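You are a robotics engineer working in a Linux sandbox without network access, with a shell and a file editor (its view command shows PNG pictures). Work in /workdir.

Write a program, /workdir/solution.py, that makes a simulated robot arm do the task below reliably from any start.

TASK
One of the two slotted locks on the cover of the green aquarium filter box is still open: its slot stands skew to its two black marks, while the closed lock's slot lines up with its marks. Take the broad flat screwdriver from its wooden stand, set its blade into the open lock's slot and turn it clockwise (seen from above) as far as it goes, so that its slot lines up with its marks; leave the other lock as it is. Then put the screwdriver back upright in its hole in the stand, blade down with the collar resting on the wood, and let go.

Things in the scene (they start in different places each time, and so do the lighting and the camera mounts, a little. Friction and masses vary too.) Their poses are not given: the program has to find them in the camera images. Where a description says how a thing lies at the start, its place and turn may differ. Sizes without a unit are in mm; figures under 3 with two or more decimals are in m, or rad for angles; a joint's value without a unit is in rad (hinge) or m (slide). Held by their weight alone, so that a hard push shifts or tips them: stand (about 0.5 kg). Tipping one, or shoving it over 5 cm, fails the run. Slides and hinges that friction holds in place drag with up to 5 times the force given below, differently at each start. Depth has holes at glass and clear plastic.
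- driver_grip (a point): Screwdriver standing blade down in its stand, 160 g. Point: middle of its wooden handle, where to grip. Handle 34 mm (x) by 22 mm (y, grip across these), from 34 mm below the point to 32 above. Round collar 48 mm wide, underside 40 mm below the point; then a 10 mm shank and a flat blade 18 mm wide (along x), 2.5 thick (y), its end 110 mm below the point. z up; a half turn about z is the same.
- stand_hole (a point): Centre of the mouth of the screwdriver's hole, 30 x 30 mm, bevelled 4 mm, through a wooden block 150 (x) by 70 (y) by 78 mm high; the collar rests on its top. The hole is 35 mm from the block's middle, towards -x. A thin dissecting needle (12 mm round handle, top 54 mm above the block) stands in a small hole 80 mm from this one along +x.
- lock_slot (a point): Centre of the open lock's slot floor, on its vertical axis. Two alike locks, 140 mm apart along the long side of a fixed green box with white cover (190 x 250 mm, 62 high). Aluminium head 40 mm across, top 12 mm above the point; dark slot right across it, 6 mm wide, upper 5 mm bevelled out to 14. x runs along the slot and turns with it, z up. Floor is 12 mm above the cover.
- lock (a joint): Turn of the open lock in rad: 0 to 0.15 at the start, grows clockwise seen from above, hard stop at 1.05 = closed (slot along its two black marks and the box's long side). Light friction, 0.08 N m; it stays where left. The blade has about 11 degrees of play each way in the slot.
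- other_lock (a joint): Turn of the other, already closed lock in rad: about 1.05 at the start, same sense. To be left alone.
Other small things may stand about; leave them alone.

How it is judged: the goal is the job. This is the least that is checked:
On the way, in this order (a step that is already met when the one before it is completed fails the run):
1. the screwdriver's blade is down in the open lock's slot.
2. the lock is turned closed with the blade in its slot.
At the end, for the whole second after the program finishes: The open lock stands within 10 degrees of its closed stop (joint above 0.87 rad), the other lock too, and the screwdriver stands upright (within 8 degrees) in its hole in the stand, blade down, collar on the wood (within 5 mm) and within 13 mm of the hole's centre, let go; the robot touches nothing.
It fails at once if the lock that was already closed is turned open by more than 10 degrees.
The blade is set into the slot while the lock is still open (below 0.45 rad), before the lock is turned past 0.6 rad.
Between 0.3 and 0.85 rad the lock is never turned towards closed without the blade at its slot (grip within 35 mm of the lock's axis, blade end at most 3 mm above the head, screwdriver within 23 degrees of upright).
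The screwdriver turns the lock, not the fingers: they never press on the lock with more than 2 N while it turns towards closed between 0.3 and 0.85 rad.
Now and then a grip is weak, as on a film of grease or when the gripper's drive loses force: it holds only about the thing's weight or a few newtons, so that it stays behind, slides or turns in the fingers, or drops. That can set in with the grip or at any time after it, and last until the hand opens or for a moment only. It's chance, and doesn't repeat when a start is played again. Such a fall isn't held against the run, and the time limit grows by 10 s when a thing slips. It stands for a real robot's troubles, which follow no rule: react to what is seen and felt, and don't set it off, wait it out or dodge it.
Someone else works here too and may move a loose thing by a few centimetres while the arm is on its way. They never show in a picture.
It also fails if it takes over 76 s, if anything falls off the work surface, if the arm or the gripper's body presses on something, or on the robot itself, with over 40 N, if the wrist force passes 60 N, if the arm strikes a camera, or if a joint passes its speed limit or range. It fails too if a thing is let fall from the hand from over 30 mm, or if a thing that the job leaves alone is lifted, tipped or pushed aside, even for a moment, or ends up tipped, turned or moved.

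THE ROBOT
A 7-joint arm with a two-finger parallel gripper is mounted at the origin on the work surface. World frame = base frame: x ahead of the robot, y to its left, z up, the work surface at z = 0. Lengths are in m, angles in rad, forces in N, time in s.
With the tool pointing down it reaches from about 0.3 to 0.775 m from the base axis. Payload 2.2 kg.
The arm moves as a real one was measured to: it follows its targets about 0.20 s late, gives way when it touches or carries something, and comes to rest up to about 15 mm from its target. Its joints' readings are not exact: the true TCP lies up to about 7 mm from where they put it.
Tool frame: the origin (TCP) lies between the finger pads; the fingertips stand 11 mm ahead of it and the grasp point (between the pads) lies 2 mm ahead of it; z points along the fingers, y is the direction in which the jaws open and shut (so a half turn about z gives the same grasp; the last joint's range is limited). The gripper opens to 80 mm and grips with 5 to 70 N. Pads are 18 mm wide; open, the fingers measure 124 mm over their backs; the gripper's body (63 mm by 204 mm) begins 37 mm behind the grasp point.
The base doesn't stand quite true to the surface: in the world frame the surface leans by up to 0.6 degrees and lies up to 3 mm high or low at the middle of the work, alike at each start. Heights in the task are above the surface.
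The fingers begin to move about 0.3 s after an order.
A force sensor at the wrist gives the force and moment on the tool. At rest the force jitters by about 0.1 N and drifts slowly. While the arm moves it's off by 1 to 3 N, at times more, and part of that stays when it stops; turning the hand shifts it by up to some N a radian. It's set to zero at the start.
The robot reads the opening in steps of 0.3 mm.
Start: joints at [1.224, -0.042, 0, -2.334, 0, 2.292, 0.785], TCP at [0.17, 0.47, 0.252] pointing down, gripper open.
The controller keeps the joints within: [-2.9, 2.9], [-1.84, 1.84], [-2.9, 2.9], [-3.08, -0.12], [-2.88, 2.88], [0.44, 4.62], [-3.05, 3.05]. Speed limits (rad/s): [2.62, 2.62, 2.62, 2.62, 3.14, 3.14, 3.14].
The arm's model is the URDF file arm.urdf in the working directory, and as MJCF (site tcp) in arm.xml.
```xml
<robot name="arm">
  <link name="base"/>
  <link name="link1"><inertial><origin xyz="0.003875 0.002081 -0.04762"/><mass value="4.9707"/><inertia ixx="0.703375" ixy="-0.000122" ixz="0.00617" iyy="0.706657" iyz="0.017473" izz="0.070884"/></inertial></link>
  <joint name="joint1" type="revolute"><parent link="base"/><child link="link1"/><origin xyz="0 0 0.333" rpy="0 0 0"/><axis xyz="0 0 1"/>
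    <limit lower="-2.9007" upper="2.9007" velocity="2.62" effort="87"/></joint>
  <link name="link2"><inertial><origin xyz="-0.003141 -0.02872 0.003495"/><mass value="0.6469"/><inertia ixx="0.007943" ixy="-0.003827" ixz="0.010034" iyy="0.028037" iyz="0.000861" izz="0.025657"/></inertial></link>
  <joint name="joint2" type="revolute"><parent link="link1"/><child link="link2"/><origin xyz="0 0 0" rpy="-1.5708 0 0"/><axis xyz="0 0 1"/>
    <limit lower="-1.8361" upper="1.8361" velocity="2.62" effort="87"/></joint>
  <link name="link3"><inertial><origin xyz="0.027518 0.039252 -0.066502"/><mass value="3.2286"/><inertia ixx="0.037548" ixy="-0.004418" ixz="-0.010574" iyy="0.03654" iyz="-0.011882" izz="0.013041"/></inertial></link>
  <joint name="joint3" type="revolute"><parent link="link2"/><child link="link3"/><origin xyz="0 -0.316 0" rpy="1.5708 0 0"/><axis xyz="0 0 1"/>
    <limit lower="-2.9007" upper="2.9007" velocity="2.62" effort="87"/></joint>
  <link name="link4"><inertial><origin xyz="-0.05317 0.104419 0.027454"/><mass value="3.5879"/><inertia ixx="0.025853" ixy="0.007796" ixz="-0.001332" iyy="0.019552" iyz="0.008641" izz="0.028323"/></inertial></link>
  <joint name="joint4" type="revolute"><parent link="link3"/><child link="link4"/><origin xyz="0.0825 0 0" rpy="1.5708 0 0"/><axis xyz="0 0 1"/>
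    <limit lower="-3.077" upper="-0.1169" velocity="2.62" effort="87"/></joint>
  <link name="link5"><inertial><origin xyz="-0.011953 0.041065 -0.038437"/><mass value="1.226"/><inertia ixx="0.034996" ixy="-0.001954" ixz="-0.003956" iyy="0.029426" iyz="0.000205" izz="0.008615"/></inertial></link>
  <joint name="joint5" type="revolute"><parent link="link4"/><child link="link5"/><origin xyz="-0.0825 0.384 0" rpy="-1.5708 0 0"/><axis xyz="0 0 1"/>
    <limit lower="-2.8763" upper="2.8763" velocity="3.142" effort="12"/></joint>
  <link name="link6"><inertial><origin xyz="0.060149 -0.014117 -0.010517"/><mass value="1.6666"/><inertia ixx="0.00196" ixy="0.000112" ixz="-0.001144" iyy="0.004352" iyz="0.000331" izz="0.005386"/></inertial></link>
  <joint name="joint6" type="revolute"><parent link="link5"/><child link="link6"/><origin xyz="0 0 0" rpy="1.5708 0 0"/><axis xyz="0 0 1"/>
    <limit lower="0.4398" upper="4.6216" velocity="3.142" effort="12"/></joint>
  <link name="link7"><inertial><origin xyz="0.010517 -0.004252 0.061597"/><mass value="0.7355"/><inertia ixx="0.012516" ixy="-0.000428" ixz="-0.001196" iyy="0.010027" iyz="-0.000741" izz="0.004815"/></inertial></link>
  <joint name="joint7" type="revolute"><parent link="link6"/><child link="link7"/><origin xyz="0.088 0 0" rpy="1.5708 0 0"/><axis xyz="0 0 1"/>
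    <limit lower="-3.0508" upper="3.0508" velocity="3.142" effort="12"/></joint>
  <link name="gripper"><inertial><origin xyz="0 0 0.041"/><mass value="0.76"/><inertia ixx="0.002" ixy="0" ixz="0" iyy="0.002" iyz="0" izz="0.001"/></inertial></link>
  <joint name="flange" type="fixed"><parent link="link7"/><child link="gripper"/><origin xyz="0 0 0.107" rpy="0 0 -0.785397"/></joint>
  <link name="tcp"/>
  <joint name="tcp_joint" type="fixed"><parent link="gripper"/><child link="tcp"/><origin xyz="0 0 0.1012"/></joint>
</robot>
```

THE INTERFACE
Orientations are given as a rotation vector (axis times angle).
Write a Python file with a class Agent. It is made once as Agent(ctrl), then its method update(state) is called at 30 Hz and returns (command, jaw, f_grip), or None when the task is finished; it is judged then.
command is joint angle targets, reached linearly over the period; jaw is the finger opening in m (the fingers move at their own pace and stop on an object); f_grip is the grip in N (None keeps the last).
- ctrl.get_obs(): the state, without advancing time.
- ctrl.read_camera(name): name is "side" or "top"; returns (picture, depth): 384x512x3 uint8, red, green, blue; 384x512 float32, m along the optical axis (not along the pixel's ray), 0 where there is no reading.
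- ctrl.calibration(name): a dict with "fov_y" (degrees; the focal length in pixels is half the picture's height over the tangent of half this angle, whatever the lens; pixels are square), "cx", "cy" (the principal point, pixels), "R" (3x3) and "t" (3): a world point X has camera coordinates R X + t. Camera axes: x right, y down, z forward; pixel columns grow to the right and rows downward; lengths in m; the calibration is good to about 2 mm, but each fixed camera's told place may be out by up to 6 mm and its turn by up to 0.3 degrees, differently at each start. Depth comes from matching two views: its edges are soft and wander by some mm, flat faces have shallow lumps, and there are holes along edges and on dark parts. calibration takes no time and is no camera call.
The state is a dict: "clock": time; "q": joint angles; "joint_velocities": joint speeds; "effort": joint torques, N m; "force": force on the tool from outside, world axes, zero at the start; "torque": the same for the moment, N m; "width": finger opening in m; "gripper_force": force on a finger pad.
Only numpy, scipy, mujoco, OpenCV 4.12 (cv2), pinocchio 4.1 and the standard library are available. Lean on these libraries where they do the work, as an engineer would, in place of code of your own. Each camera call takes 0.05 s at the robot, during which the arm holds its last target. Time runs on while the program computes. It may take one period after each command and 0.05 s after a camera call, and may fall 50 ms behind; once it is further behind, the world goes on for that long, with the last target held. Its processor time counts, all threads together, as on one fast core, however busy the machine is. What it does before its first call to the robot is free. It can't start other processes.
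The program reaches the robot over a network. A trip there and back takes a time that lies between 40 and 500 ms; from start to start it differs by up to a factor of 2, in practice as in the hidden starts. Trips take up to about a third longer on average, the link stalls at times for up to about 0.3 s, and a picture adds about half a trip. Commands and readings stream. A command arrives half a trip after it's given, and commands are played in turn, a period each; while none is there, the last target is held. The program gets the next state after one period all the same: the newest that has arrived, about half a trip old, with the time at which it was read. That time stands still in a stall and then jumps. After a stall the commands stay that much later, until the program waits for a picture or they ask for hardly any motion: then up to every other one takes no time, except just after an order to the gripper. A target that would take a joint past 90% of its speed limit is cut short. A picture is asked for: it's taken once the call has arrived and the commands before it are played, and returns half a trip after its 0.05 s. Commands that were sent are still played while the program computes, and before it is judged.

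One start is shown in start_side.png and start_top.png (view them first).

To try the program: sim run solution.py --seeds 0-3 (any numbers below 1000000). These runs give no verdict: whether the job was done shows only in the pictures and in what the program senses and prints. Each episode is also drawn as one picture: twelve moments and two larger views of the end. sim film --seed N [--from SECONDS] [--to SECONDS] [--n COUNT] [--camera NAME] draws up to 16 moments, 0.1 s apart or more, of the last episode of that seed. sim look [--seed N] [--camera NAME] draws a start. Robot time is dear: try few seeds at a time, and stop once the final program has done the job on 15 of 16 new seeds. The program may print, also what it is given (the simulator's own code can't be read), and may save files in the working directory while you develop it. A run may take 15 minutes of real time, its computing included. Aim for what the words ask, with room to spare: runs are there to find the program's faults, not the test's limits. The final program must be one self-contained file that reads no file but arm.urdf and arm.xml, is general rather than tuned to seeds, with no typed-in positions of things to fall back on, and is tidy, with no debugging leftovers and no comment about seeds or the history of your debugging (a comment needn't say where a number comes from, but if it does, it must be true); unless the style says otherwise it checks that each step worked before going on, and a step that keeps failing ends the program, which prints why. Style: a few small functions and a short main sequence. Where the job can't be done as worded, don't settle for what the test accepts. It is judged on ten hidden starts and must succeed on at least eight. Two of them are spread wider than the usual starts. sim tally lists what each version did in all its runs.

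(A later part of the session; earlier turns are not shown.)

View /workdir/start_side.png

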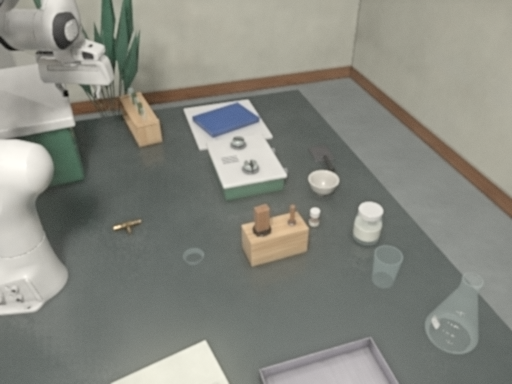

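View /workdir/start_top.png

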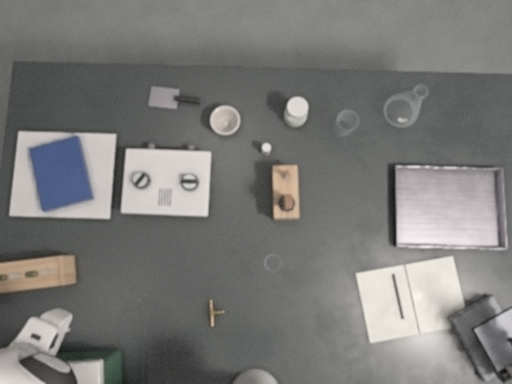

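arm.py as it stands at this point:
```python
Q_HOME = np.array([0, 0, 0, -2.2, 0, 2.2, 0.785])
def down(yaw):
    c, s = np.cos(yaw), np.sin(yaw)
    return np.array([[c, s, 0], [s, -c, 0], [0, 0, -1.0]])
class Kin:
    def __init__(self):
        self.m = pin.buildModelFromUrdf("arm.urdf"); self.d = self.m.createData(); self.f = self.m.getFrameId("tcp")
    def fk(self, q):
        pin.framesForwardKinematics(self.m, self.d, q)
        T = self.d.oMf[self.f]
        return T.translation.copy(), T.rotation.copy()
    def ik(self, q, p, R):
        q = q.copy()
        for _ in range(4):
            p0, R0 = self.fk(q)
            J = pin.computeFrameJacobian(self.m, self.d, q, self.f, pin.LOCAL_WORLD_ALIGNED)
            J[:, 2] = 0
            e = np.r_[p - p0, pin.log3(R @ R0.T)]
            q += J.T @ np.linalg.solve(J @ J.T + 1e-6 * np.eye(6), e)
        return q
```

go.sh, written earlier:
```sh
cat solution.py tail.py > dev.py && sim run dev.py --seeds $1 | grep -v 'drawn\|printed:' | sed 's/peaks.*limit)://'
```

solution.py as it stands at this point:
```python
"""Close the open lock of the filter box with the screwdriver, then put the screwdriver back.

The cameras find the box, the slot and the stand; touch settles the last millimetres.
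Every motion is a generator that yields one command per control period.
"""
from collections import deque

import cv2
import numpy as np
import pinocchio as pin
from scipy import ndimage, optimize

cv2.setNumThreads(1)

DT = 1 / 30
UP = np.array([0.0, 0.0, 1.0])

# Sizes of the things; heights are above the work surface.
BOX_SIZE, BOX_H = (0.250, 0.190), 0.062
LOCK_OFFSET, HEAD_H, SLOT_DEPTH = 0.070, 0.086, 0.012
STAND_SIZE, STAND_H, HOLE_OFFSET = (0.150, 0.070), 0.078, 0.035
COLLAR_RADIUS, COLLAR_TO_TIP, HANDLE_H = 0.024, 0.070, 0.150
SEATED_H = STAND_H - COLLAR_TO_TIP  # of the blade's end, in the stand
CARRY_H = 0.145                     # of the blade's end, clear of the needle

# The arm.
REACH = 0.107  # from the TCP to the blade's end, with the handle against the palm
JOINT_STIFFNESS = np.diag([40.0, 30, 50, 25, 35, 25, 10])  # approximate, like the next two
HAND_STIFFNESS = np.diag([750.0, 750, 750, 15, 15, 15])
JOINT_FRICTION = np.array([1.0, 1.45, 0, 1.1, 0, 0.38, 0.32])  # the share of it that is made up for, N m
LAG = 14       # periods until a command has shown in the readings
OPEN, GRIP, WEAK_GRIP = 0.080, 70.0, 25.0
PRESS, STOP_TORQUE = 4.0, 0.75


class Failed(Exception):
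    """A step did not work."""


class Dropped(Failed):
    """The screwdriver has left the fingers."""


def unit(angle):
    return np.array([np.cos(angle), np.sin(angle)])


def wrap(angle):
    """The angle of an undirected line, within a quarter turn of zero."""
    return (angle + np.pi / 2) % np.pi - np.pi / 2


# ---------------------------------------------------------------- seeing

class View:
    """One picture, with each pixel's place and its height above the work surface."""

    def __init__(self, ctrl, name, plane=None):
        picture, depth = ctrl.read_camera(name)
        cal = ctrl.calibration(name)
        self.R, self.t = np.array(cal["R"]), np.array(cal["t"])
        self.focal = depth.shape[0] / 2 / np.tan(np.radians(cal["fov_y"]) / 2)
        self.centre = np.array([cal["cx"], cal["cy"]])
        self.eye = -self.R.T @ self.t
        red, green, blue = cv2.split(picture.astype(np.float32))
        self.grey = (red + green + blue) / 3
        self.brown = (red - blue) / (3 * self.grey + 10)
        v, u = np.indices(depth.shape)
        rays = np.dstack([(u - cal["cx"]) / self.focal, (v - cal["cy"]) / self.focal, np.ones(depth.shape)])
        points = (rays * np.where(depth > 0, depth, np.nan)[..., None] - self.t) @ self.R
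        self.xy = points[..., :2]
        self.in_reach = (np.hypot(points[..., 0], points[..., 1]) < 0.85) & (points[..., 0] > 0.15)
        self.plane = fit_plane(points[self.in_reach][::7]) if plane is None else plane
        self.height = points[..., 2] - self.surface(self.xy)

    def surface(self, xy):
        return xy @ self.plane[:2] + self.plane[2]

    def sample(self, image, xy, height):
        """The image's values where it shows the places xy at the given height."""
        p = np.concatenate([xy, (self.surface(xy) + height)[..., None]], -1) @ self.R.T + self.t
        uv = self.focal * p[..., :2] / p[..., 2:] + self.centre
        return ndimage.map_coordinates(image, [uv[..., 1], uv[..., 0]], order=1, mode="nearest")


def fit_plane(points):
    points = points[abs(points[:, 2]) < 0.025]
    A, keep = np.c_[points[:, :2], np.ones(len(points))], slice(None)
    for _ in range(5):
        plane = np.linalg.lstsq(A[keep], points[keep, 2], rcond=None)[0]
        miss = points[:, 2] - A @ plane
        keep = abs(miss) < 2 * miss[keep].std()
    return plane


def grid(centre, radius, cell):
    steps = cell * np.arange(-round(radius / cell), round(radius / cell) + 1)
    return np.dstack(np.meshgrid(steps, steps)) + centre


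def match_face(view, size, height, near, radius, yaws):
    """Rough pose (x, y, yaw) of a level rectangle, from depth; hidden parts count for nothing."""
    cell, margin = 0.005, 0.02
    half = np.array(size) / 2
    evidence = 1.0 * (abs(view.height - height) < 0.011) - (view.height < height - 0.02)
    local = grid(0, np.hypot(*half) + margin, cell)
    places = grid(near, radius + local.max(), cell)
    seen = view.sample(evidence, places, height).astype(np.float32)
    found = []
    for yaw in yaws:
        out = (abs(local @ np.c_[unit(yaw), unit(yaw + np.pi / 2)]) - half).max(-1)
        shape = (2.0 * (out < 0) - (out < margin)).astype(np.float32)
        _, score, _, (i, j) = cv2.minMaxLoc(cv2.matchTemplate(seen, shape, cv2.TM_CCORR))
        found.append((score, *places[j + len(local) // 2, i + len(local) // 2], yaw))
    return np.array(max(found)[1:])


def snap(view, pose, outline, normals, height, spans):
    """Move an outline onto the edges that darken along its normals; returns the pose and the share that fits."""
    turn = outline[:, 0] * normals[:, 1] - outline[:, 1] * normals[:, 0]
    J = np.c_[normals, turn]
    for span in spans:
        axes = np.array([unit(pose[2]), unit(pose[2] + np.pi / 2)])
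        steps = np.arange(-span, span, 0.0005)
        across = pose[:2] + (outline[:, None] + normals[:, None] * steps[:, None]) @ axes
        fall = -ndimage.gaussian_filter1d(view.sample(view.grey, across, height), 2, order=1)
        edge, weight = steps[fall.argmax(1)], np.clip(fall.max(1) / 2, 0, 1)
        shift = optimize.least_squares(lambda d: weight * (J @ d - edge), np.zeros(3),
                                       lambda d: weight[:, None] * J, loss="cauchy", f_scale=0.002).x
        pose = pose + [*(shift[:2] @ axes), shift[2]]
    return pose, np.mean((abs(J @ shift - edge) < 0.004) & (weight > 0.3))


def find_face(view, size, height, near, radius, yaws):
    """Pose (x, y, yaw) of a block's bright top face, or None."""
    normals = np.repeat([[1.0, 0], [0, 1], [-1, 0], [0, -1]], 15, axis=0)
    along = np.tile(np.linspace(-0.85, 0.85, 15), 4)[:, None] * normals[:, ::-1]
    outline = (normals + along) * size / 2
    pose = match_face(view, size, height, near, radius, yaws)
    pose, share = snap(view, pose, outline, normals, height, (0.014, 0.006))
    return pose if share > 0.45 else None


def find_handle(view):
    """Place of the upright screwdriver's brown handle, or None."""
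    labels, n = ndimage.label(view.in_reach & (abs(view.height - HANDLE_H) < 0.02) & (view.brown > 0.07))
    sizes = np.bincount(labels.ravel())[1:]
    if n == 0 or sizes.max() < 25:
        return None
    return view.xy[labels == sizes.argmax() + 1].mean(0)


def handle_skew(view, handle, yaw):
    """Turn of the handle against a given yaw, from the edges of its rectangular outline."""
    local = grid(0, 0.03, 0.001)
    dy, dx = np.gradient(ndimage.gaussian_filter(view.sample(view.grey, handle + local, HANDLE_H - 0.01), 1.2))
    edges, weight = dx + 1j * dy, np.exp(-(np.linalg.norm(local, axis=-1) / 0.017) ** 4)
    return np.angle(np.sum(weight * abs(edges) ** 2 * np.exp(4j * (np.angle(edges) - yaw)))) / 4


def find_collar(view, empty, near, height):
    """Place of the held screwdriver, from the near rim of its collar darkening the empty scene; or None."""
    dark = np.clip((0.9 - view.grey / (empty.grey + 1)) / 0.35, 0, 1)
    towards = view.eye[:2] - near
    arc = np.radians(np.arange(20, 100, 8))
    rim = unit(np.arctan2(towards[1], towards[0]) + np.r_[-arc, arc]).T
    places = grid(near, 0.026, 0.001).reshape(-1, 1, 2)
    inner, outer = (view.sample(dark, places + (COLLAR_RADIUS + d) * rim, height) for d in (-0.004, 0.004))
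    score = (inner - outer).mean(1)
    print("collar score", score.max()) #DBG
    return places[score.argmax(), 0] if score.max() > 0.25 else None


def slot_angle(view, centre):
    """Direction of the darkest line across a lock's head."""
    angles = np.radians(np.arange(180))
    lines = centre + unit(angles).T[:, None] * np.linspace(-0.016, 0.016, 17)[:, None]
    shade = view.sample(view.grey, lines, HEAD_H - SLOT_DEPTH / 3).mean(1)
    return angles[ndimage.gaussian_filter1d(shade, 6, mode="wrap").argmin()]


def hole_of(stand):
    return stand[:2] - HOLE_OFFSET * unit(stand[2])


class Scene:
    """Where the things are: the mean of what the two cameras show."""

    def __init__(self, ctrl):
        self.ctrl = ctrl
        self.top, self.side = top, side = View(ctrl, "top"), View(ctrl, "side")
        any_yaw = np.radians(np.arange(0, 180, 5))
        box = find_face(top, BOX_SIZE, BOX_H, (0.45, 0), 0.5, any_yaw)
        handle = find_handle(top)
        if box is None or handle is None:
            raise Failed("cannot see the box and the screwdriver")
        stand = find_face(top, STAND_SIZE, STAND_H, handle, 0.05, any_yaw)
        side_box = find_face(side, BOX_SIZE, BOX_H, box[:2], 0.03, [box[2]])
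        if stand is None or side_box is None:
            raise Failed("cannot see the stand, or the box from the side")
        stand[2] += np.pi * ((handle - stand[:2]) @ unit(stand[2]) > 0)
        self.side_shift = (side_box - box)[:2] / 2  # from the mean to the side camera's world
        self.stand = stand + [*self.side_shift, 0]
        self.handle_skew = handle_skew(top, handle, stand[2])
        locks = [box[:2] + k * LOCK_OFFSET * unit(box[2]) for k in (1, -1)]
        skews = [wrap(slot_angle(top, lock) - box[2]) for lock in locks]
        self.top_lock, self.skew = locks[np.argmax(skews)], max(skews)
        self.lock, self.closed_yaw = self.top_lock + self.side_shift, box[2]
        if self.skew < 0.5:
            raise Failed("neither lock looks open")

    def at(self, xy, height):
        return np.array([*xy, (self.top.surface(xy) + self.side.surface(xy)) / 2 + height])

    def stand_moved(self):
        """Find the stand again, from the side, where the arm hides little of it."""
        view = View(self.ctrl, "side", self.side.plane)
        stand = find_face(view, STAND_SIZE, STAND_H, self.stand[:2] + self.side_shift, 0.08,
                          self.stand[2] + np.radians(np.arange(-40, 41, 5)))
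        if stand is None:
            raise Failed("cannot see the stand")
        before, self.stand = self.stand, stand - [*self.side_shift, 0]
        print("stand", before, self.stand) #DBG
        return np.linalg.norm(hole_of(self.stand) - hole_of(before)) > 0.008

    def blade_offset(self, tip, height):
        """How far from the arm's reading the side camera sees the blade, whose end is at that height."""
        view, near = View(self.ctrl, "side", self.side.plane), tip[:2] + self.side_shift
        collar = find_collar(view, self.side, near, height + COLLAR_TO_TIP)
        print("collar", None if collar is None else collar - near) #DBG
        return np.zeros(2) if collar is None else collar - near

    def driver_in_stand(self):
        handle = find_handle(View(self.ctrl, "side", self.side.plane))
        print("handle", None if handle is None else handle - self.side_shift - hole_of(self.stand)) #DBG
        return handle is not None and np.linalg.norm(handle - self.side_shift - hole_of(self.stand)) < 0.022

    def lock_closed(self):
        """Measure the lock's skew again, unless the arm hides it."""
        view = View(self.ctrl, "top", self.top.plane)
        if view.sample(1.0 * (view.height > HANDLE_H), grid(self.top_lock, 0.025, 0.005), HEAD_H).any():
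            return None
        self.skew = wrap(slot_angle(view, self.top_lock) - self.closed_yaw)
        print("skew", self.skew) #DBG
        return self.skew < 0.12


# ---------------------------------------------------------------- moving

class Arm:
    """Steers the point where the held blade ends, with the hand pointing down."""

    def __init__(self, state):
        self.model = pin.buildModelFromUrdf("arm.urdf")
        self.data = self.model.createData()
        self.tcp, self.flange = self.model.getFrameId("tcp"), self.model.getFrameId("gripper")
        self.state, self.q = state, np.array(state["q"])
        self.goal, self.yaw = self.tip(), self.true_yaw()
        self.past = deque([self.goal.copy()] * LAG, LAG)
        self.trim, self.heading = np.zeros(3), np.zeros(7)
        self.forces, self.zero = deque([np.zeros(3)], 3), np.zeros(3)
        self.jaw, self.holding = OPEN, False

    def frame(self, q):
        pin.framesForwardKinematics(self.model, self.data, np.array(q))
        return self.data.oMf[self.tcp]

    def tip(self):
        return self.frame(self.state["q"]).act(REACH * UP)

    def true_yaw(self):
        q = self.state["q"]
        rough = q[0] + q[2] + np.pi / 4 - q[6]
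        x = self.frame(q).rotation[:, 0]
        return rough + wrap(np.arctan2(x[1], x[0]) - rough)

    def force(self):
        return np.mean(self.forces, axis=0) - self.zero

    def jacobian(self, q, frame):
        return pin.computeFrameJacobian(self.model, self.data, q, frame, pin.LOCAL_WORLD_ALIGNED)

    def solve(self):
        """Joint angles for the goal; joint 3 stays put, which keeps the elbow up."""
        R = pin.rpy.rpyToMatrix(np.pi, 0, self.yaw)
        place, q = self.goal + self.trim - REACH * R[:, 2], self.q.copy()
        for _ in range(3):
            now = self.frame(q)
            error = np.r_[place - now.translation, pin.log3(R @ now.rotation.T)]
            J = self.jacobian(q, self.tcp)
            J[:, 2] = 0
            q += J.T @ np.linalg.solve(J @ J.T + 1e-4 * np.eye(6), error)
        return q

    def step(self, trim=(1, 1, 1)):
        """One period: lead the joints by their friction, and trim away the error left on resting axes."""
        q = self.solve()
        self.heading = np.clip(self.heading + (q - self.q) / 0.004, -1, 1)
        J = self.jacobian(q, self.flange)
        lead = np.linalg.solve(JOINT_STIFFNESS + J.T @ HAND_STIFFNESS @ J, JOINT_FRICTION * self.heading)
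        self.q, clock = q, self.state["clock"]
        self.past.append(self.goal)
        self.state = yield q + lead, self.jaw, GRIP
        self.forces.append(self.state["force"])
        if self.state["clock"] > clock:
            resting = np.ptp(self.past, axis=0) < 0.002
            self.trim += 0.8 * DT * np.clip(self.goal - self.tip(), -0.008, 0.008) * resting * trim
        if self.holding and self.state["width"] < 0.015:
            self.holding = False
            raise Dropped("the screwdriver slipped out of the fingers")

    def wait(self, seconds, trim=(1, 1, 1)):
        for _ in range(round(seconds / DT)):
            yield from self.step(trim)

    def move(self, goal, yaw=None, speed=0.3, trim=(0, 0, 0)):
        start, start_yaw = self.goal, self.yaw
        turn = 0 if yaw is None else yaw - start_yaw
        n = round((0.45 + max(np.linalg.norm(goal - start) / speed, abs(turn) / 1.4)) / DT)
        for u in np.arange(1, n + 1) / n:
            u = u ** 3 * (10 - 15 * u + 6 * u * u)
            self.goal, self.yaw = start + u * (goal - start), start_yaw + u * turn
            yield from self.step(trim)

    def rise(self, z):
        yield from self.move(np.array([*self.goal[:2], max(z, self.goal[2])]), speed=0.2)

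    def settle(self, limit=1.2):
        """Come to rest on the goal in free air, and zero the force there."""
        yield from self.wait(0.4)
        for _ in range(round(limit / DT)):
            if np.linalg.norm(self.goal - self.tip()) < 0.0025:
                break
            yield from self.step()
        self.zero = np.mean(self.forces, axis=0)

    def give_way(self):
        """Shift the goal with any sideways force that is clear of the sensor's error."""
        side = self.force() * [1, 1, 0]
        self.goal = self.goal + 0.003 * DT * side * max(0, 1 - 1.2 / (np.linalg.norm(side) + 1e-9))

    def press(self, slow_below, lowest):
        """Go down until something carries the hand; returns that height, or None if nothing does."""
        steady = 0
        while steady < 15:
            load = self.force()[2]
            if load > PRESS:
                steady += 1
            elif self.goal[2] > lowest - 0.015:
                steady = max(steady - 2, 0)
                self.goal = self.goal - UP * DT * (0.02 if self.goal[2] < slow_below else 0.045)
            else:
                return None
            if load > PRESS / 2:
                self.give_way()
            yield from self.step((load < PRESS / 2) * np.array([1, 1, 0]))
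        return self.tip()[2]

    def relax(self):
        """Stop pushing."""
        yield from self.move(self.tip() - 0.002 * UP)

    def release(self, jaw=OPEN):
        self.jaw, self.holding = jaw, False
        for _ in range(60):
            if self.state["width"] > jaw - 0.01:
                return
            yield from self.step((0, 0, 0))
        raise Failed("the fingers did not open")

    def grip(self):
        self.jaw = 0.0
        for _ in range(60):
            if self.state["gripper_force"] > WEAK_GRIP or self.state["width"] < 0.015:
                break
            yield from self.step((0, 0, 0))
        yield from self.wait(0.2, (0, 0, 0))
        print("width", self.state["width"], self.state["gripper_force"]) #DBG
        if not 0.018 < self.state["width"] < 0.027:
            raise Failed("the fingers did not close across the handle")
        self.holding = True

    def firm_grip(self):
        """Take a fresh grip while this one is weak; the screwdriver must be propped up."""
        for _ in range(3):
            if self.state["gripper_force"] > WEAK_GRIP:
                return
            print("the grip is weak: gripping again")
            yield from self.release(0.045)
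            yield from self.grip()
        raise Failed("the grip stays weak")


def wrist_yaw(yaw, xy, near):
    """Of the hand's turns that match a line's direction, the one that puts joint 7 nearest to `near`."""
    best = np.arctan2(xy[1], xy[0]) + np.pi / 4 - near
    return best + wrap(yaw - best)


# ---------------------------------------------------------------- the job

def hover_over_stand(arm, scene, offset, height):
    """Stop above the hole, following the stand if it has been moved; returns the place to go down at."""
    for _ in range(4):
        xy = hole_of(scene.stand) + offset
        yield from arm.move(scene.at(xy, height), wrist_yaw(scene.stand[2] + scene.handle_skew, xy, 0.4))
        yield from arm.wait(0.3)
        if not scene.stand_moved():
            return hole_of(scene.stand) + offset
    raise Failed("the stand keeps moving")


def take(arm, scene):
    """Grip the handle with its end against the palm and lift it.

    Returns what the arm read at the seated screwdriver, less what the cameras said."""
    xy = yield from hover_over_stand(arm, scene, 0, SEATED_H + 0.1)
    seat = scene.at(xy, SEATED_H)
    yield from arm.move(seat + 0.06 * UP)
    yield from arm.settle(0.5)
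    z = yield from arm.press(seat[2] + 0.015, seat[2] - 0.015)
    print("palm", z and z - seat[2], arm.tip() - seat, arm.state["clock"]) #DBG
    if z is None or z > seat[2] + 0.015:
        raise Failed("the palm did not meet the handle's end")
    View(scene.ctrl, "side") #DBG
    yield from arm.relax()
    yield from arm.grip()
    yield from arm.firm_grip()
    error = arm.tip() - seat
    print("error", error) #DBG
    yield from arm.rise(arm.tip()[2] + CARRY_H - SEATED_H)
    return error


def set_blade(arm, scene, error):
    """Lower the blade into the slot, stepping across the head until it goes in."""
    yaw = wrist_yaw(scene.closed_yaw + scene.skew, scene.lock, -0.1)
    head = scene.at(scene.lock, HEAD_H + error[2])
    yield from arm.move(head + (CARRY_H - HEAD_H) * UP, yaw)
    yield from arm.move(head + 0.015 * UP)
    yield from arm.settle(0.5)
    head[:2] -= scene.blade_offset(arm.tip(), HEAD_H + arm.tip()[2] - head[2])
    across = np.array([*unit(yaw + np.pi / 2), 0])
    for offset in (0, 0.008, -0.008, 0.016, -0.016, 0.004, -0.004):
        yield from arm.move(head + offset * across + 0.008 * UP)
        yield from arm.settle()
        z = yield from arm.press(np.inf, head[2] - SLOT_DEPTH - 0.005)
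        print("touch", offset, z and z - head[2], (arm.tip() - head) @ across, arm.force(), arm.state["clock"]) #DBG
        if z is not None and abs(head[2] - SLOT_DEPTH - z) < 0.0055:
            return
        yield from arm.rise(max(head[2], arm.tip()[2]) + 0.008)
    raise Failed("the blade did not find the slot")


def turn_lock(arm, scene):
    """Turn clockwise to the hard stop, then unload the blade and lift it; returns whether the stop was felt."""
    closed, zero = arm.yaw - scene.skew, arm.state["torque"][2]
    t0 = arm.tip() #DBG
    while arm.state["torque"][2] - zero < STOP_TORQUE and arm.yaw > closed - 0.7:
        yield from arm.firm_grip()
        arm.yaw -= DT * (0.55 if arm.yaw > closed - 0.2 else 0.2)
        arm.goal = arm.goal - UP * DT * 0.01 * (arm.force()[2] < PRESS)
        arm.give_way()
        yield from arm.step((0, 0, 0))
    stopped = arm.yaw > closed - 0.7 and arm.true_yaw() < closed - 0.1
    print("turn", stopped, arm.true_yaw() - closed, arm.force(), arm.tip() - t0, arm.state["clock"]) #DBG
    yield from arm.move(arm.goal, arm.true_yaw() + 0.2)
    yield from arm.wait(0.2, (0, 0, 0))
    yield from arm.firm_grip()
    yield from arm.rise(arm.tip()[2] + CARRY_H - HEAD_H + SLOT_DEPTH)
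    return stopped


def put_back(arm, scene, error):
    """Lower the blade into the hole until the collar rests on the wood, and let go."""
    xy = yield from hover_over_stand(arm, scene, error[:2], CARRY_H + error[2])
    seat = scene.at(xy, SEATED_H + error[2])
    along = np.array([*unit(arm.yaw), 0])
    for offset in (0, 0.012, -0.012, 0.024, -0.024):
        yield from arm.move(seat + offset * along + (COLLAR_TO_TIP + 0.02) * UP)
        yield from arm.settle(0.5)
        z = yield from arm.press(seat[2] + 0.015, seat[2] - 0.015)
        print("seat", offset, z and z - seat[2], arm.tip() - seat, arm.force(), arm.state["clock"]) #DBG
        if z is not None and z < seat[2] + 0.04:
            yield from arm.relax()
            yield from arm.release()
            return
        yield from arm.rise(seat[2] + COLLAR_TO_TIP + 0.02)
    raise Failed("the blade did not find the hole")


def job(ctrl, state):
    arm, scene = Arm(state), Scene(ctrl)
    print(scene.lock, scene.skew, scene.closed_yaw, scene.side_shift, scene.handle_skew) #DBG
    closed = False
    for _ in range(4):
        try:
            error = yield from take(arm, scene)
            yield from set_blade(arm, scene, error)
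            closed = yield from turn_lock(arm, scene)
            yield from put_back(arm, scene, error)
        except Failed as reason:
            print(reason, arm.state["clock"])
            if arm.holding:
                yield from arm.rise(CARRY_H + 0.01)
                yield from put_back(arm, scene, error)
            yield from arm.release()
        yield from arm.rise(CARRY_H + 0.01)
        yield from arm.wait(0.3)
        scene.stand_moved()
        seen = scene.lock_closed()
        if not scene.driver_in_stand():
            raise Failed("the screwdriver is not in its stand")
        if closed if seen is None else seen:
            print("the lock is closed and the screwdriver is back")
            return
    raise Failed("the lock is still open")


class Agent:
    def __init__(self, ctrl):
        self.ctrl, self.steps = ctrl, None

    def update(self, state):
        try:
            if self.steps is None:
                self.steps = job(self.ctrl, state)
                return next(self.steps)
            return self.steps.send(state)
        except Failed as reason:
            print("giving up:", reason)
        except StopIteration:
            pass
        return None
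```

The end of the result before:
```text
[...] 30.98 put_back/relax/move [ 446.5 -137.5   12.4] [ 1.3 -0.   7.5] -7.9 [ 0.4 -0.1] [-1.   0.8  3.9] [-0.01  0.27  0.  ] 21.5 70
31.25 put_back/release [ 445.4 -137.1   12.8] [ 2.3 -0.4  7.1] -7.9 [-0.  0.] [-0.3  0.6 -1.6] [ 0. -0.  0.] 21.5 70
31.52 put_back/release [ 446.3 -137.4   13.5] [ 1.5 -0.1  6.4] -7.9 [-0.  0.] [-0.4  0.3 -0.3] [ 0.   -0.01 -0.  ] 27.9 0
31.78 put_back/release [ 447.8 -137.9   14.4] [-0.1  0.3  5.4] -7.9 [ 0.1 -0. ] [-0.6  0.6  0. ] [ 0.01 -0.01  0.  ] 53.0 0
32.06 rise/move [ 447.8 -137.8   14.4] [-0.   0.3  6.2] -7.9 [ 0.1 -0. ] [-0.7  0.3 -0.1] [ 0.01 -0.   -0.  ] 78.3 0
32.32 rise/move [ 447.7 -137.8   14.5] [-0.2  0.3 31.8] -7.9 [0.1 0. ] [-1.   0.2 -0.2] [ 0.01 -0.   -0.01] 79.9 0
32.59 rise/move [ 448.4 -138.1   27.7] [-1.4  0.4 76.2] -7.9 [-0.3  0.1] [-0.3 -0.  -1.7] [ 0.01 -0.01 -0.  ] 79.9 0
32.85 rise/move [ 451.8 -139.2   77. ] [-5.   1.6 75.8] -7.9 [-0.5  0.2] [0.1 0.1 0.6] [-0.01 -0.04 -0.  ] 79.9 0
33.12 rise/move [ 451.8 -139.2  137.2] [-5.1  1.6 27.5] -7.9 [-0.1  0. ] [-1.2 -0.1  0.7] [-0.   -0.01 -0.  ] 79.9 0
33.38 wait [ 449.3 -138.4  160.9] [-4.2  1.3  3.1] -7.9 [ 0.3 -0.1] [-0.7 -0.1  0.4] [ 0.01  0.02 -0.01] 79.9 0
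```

```bash
cd /workdir; cat > ed.py <<'E'
s=open('solution.py').read()
def rep(a,b):
    global s
    assert s.count(a)==1,(s.count(a),a)
    s=s.replace(a,b)
def between(a,b,new):
    global s
    i=s.index(a);j=s.index(b,i);s=s[:i]+new+s[j:]
def save(): open('solution.py','w').write(s)
E
cat > edit2.py <<'E'
exec(open('ed.py').read())
rep('70.0, 25.0','70.0, 50.0')
between('        side_box = find_face','        self.handle_skew','''        side_stand = None if stand is None else find_face(side, STAND_SIZE, STAND_H, stand[:2], 0.03, [stand[2]])
        if side_stand is None:
            raise Failed("cannot see the stand")
        stand[2] += np.pi * ((handle - stand[:2]) @ unit(stand[2]) > 0)
        self.side_shift = (side_stand - stand)[:2] / 2  # from the mean to the side camera's world
        self.stand = stand + [*self.side_shift, 0]
        self.misread = np.zeros(3)  # what the arm reads at the seated screwdriver, less what the cameras say
''')
between('    def stand_moved','    def driver_in_stand','''    def stand_moved(self):
        """Find the stand again, from the side, where the arm hides little of it."""
        view = View(self.ctrl, "side", self.side.plane)
        stand = find_face(view, STAND_SIZE, STAND_H, self.stand[:2] + self.side_shift, 0.08,
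                          self.stand[2] + np.radians(np.arange(-40, 41, 5)))
        if stand is None:
            print("NO STAND") #DBG
            return False
        stand[:2] -= self.side_shift
        moved = np.linalg.norm(hole_of(stand) - hole_of(self.stand)) > 0.006
        if np.linalg.norm(hole_of(stand) - hole_of(self.stand)) > 0.003: print("stand", stand - self.stand) #DBG
        if moved:
            self.stand = stand
        return moved

    def blade_offset(self, tip, height):
        """How far across its line of sight the side camera sees the blade from where the arm reads it."""
        view, near = View(self.ctrl, "side", self.side.plane), tip[:2] + self.side_shift
        collar = find_collar(view, self.side, near, height + COLLAR_TO_TIP)
        print("collar", None if collar is None else collar - near) #DBG
        if collar is None:
            return np.zeros(2)
        sight = near - view.eye[:2]
        across = np.array([-sight[1], sight[0]]) / np.linalg.norm(sight)
        return across * (across @ (collar - near))

''')
rep('''    print("collar score", score.max()) #DBG
''','')
rep('''        print("width", self.state["width"], self.state["gripper_force"]) #DBG''','''        print("width", round(self.state["width"], 4), round(self.state["gripper_force"]), self.state["clock"]) #DBG''')
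rep('''            if self.state["gripper_force"] > WEAK_GRIP or self.state["width"] < 0.015:
                break
            yield from self.step((0, 0, 0))
        yield from self.wait(0.2, (0, 0, 0))''','''            if self.state["width"] < 0.027:
                break
            yield from self.step((0, 0, 0))
        yield from self.wait(0.3, (0, 0, 0))''')
between('    def firm_grip','def wrist_yaw','''    def weak(self):
        return self.state["gripper_force"] < WEAK_GRIP

    def regrip(self):
        """Take a fresh grip on a screwdriver that is pinned under the palm."""
        print("the grip is weak: gripping again")
        yield from self.release(0.05)
        yield from self.grip()


''')
between('def take(','class Agent','''def take(arm, scene):
    """Grip the handle with its end against the palm, try the grip within the hole, and lift."""
    xy = yield from hover_over_stand(arm, scene, 0, SEATED_H + 0.1)
    seat = scene.at(xy, SEATED_H)
    yield from arm.move(seat + 0.06 * UP)
    for _ in range(3):
        yield from arm.settle(0.5)
        z = yield from arm.press(seat[2] + 0.015, seat[2] - 0.015)
        print("palm", z and z - seat[2], arm.tip() - seat, arm.state["clock"]) #DBG
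        if not arm.holding and (z is None or z > seat[2] + 0.015 or scene.stand_moved()):
            raise Failed("the handle was not under the palm")
        yield from arm.relax()
        yield from arm.regrip() if arm.holding else arm.grip()
        scene.misread = arm.tip() - seat
        yield from arm.rise(arm.tip()[2] + 0.04)
        yield from arm.wait(0.3)
        if not arm.weak():
            return (yield from arm.rise(seat[2] + scene.misread[2] + CARRY_H - SEATED_H))
    raise Failed("the grip stays weak")


def set_blade(arm, scene):
    """Lower the blade into the slot, stepping across the head until it goes in."""
    yaw = wrist_yaw(scene.closed_yaw + scene.skew, scene.lock, -0.1)
    head = scene.at(scene.lock, HEAD_H + scene.misread[2])
    yield from arm.move(head + (CARRY_H - HEAD_H) * UP, yaw)
    yield from arm.move(head + 0.015 * UP)
    yield from arm.settle(0.5)
    head[:2] -= scene.blade_offset(arm.tip(), HEAD_H + arm.tip()[2] - head[2])
    across = np.array([*unit(yaw + np.pi / 2), 0])
    offsets = [0, 0.008, -0.008, 0.016, -0.016, 0.024, -0.024]
    while offsets:
        offset = offsets.pop(0)
        yield from arm.move(head + offset * across + 0.008 * UP)
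        yield from arm.settle()
        z = yield from arm.press(np.inf, head[2] - SLOT_DEPTH - 0.005)
        print("touch", offset, z and z - head[2], (arm.tip() - head) @ across, arm.force(), arm.state["clock"]) #DBG
        if z is None or z < head[2] - SLOT_DEPTH - 0.0035:  # beside the head
            offsets = [o for o in offsets if o * offset <= 0]
        elif z < head[2] - 0.0065:
            print("TRUTH", arm.tip()[:2], yaw) #DBG
            return
        elif z > head[2] + 0.005:  # the handle has slid down in the fingers, which hid the earlier depths
            head[2], offsets = z, [0, 0.008, -0.008, 0.016, -0.016]
        elif z > head[2] - 0.002:
            head[2] = z
        yield from arm.rise(head[2] + 0.008)
    raise Failed("the blade did not find the slot")


def turn_lock(arm, scene):
    """Turn clockwise to the hard stop, then unload the blade and lift it; returns whether the stop was felt."""
    closed, zero, regrips = arm.yaw - scene.skew, arm.state["torque"][2], 0
    while arm.state["torque"][2] - zero < STOP_TORQUE and arm.yaw > closed - 0.7:
        if arm.weak() and regrips < 2:
            regrips += 1
            yield from arm.move(arm.goal, arm.true_yaw() + 0.1)
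            yield from arm.regrip()
        arm.yaw -= DT * (0.55 if arm.yaw > closed - 0.25 else 0.2)
        arm.goal = arm.goal - UP * DT * 0.01 * (arm.force()[2] < PRESS)
        arm.give_way()
        yield from arm.step((0, 0, 0))
    stopped = arm.yaw > closed - 0.7 and arm.true_yaw() < closed - 0.1
    print("turn", stopped, arm.true_yaw() - closed, arm.force(), arm.state["clock"]) #DBG
    print("TRUTH", arm.tip()[:2], scene.closed_yaw) #DBG
    while arm.state["torque"][2] - zero > 0.15 and arm.yaw < closed + 0.15:
        arm.yaw += DT * 0.45
        yield from arm.step((0, 0, 0))
    if arm.weak():
        yield from arm.regrip()
    yield from arm.rise(arm.tip()[2] + CARRY_H - HEAD_H + SLOT_DEPTH)
    return stopped


def put_back(arm, scene):
    """Lower the blade into the hole until the collar rests on the wood, and let go."""
    xy = yield from hover_over_stand(arm, scene, scene.misread[:2], CARRY_H + scene.misread[2])
    seat = scene.at(xy, SEATED_H + scene.misread[2])
    along = np.array([*unit(arm.yaw), 0])
    for offset in (0, 0.012, -0.012, 0.024, -0.024):
        yield from arm.move(seat + offset * along + (COLLAR_TO_TIP + 0.02) * UP)
        yield from arm.settle(0.5)
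        z = yield from arm.press(seat[2] + 0.015, seat[2] - 0.015)
        print("seat", offset, z and z - seat[2], arm.tip() - seat, arm.force(), arm.state["clock"]) #DBG
        if z is not None and z < seat[2] + 0.04:
            yield from arm.relax()
            yield from arm.release()
            return
        yield from arm.rise(seat[2] + COLLAR_TO_TIP + 0.02)
    raise Failed("the blade did not find the hole")


def job(ctrl, state):
    arm, scene = Arm(state), Scene(ctrl)
    print(scene.lock, scene.skew, scene.closed_yaw, scene.side_shift, scene.handle_skew) #DBG
    closed = False
    for _ in range(4):
        try:
            yield from take(arm, scene)
            yield from set_blade(arm, scene)
            closed = yield from turn_lock(arm, scene)
            yield from put_back(arm, scene)
        except Failed as reason:
            print(reason, arm.state["clock"])
            if arm.holding:
                yield from arm.rise(CARRY_H + 0.01)
                yield from put_back(arm, scene)
            yield from arm.release()
        yield from arm.rise(CARRY_H + 0.01)
        yield from arm.wait(0.3)
        scene.stand_moved()
        seen = scene.lock_closed()
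        if not scene.driver_in_stand():
            raise Failed("the screwdriver is not in its stand")
        if closed if seen is None else seen:
            print("the lock is closed and the screwdriver is back")
            return
    raise Failed("the lock is still open")


''')
save()
E
python edit2.py; cat >> tail.py <<'E'
_u = Agent.update
def _upd(s, st):
    f = st['gripper_force']; a = getattr(s, 'pf', 0)
    if s.log and s.log[-1]['jaw'] == 0 and abs(f - a) > 8 and (a > 60 or getattr(s, 'wk', 0)): print('  PADFORCE %.0f at %.2f %s' % (f, st['clock'], s.log[-1]['tag'])); s.wk = f < 60
    if abs(f - a) > 8: s.pf = f
    return _u(s, st)
Agent.update = _upd
E
sh go.sh 6-13 | tee b1.txt
```

```text
seed 6: ran (36.63 s, 0.8 s of it while the program computed)
   {'wrist_N': 8.91, 'joint_speed': 0.55}
    data/r_13950.pkl
    [0.4398 0.1356] 1.0154991853340927 1.4977749375377418 [0.0023 0.0018] 0.067654673877964
    palm 0.0016799024760682877 [ 0.003  -0.001   0.0017] 8.0667
    width 0.0215 70 10.0583
    collar [-0.003  0.004]
    touch 0 -0.011753046557042623 0.0010637438591979361 [-3.0381 -1.6063  8.9022] 19.1
    TRUTH [0.4439 0.1334] 2.5132741228718345
    turn True -0.3506200908878254 [-0.5229  0.6112  6.1665] 22.425
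    TRUTH [0.4437 0.1339] 1.4977749375377418
    seat 0 -0.00016344281009369674 [ 0.0037 -0.0005 -0.0002] [-2.3974  0.495   8.7294] 31.6917
    skew -0.014245073342561643
    handle [0.0018 0.002 ]
    the lock is closed and the screwdriver is back
seed 7: ran (38.42 s, 0.5 s of it while the program computed)
   {'wrist_N': 11.07, 'joint_speed': 0.47}
    data/r_13952.pkl
    [0.6038 0.1814] 1.034662504044943 1.4087984487471181 [-0.0013  0.0009] -0.06156973367542481
    palm -0.0010469899137653359 [ 0.0032 -0.0011 -0.001 ] 8.2833
    width 0.0218 69 10.3083
      PADFORCE 52 at 12.34 set_blade/move
      PADFORCE 28 at 12.37 set_blade/move
    collar [-0.002  0.013]
    touch 0 -0.011546050249417655 -0.001395790196170545 [-2.1862 -1.0003  8.0789] 19.0083
    TRUTH [0.6118 0.1794] 2.443460952792061
    the grip is weak: gripping again
      PADFORCE 26 at 20.94 turn_lock/regrip/grip/wait
      PADFORCE 70 at 20.96 turn_lock/regrip/grip/wait
    width 0.0215 70 21.2
    turn True -0.3599216934235736 [-0.6601 -1.2341  7.3742] 24.675
    TRUTH [0.6121 0.1771] 1.4087984487471181
    seat 0 0.00035534061013885003 [ 0.0033 -0.0008  0.0004] [-1.1732  0.7469  7.628 ] 33.45
    skew -0.012535047151654544
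    handle [0.0017 0.0017]
    the lock is closed and the screwdriver is back
seed 8: ran (38.05 s, 0.95 s of it while the program computed)
   {'wrist_N': 7.95, 'joint_speed': 0.59}
    data/r_13955.pkl
    [0.5601 0.1705] 0.9102429444575995 1.7426575185737814 [0.0003 0.0006] 0.10689262684967725
    palm 0.002633902400414518 [ 0.0032 -0.0015  0.0026] 8.9583
    width 0.022 68 11.0167
    collar [-0.004  0.004]
    touch 0 -0.010425162311407402 -0.00250520345024466 [-1.525  -0.3811  6.693 ] 20.0333
    TRUTH [0.5684 0.1703] 2.652900463031381
    turn True -0.4101858748304985 [-1.2186 -0.259   6.3145] 23.5417
    TRUTH [0.5661 0.1674] 1.7426575185737814
    seat 0 -0.00010867000003281051 [ 0.0038 -0.0013 -0.0001] [-1.0608  0.382   7.1306] 32.9417
    skew -0.014781559099395158
    handle [ 0.0059 -0.0104]
    the lock is closed and the screwdriver is back
seed 9: ran (36.22 s, 0.57 s of it while the program computed)
   {'wrist_N': 8.59, 'joint_speed': 0.65}
    data/r_13954.pkl
    [0.666  0.1227] 1.0039474328682614 1.7362194927628363 [-0.0039 -0.0018] -0.2315758688857517
    palm -0.0008777924701456469 [ 0.0031 -0.0014 -0.0009] 8.675
    width 0.0215 70 10.775
    collar [0.002 0.017]
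    touch 0 -0.011669998375245252 0.0006413327398025838 [-1.5238  0.0117  6.863 ] 18.95
    TRUTH [0.6717 0.1212] -0.40142572795869547
    turn True -0.3499165071896946 [-0.0707 -1.0748  6.5283] 22.2167
    TRUTH [0.6738 0.1181] 1.7362194927628363
    stand [-0.0001  0.0004 -0.0788]
    seat 0 -0.0001444263915792946 [ 0.0033 -0.0008 -0.0001] [-1.1377  0.7647  6.6901] 31.3083
    skew -0.025796825808393375
    handle [0.0066 0.0049]
    the lock is closed and the screwdriver is back
seed 10: ran (40.48 s, 0.64 s of it while the program computed)
   {'wrist_N': 9.56, 'joint_speed': 0.48}
    data/r_15321.pkl
    [0.666 0.236] 0.8751210427699272 1.3589003997828148 [-0.0031  0.0034] 0.005238458672636137
    palm 0.005169832822255532 [ 0.0034 -0.0016  0.0052] 8.6833
    width 0.022 67 10.9167
    collar [-0.006  0.021]
    touch 0 -0.0008530281667377543 -0.000296246848536316 [-1.0057 -0.8433  6.4819] 19.825
    touch 0.008 -0.012031108550834418 0.007620139340163289 [-1.6924 -0.3096  6.7761] 23.4583
    TRUTH [0.6718 0.2273] 2.2340214425527423
    turn True -0.3126300574516252 [-0.9295  1.1213  7.5254] 26.25
    TRUTH [0.673 0.23 ] 1.3589003997828148
    seat 0 -1.8407111463374787e-05 [ 0.0022 -0.0004 -0.    ] [-1.4409  0.296   7.1918] 35.575
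    skew -0.014996875747181004
    handle [0.008  0.0028]
    the lock is closed and the screwdriver is back
seed 11: ran (37.73 s, 0.77 s of it while the program computed)
   {'wrist_N': 10.14, 'joint_speed': 0.49}
    data/r_15324.pkl
    [0.4639 0.008 ] 1.0653867175198934 1.2908077726724516 [ 0.0037 -0.0001] 0.16001640620690624
    palm -0.0007377335742269463 [ 0.0031 -0.0014 -0.0007] 9.15
    stand [-0.0036 -0.0058 -0.1214]
    width 0.0215 69 11.3417
    collar [-0.006  0.011]
    touch 0 -0.01297975499556725 0.0007371968508687999 [-3.2483 -1.6676  9.2471] 20.0333
    TRUTH [0.4723 0.0049] 2.356194490192345
    turn True -0.37250029317334854 [-1.2204  1.0383  6.5605] 23.6583
    TRUTH [0.4693 0.0039] 1.2908077726724516
    seat 0 -0.00017855866355280525 [ 0.0031 -0.001  -0.0002] [-0.8636  0.0849  6.9876] 32.5667
    skew 0.0007358738033522716
    handle [ 0.0032 -0.0022]
    the lock is closed and the screwdriver is back
seed 12: ran (38.16 s, 0.91 s of it while the program computed)
   {'wrist_N': 10.71, 'joint_speed': 0.51}
    data/r_15738.pkl
    [0.4999 0.2292] 1.0008236088818356 1.3728241738304527 [-0.0013 -0.0006] 0.010966180164252541
    palm 0.002184879122626689 [ 0.0035 -0.0016  0.0022] 8.6583
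    stand [-0.0007 -0.0214 -0.0494]
    the handle was not under the palm 8.6583
    stand [0.0008 0.0215 0.0389]
    skew 1.0008236088818356
    handle [-0.0016 -0.0057]
    palm 0.002224054744448256 [ 0.0029 -0.0015  0.0022] 16.1333
    stand [-0.001  -0.0229 -0.0582]
    the handle was not under the palm 16.1333
    skew 1.0008236088818356
    handle [-0.0001  0.0136]
    stand [0.0004 0.0056 0.0602]
    palm 0.0019103760528223941 [ 0.0032 -0.0009  0.0019] 23.525
    stand [0.0008 0.0101 0.0602]
    the handle was not under the palm 23.525
    stand [-0.0004 -0.0055 -0.0079]
    skew 1.0008236088818356
    handle [-0.0005  0.0067]
    stand [-0.0004 -0.0061 -0.0039]
    stand [0.0008 0.0186 0.0069]
    stand [-0.0007 -0.0176  0.0113]
    palm 0.001942865327092369 [ 0.0037 -0.0017  0.0019] 34.2333
    stand [0.0002 0.0074 0.0053]
    the handle was not under the palm 34.2333
    stand [-0.0003 -0.0074 -0.0235]
    skew 1.0008236088818356
    handle [-0.0009  0.0119]
    giving up: the lock is still open
seed 13: ran (37.18 s, 0.79 s of it while the program computed)
   {'wrist_N': 9.56, 'joint_speed': 0.52}
    data/r_15762.pkl
    [0.571  0.2273] 0.9459417702213528 1.4277060124909353 [-0.0055 -0.0051] -0.1895450074882446
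    palm -0.003019976178712861 [ 0.0028 -0.0006 -0.003 ] 8.7833
    width 0.0215 70 10.825
    collar [0.001 0.007]
    touch 0 -0.01208147884596629 -0.00034881851368636453 [-1.8841 -1.0121  6.2707] 19.65
    TRUTH [0.5723 0.2271] 2.373647782712288
    turn True -0.36350346461331706 [0.6709 1.2813 7.163 ] 23.025
    TRUTH [0.5742 0.2278] 1.4277060124909353
    seat 0 -0.00013140208173145762 [ 0.003  -0.0002 -0.0001] [-0.6976  0.1074  7.0257] 32.325
    skew -0.013989318375528415
    handle [0.0039 0.0024]
    the lock is closed and the screwdriver is back
8 run
```

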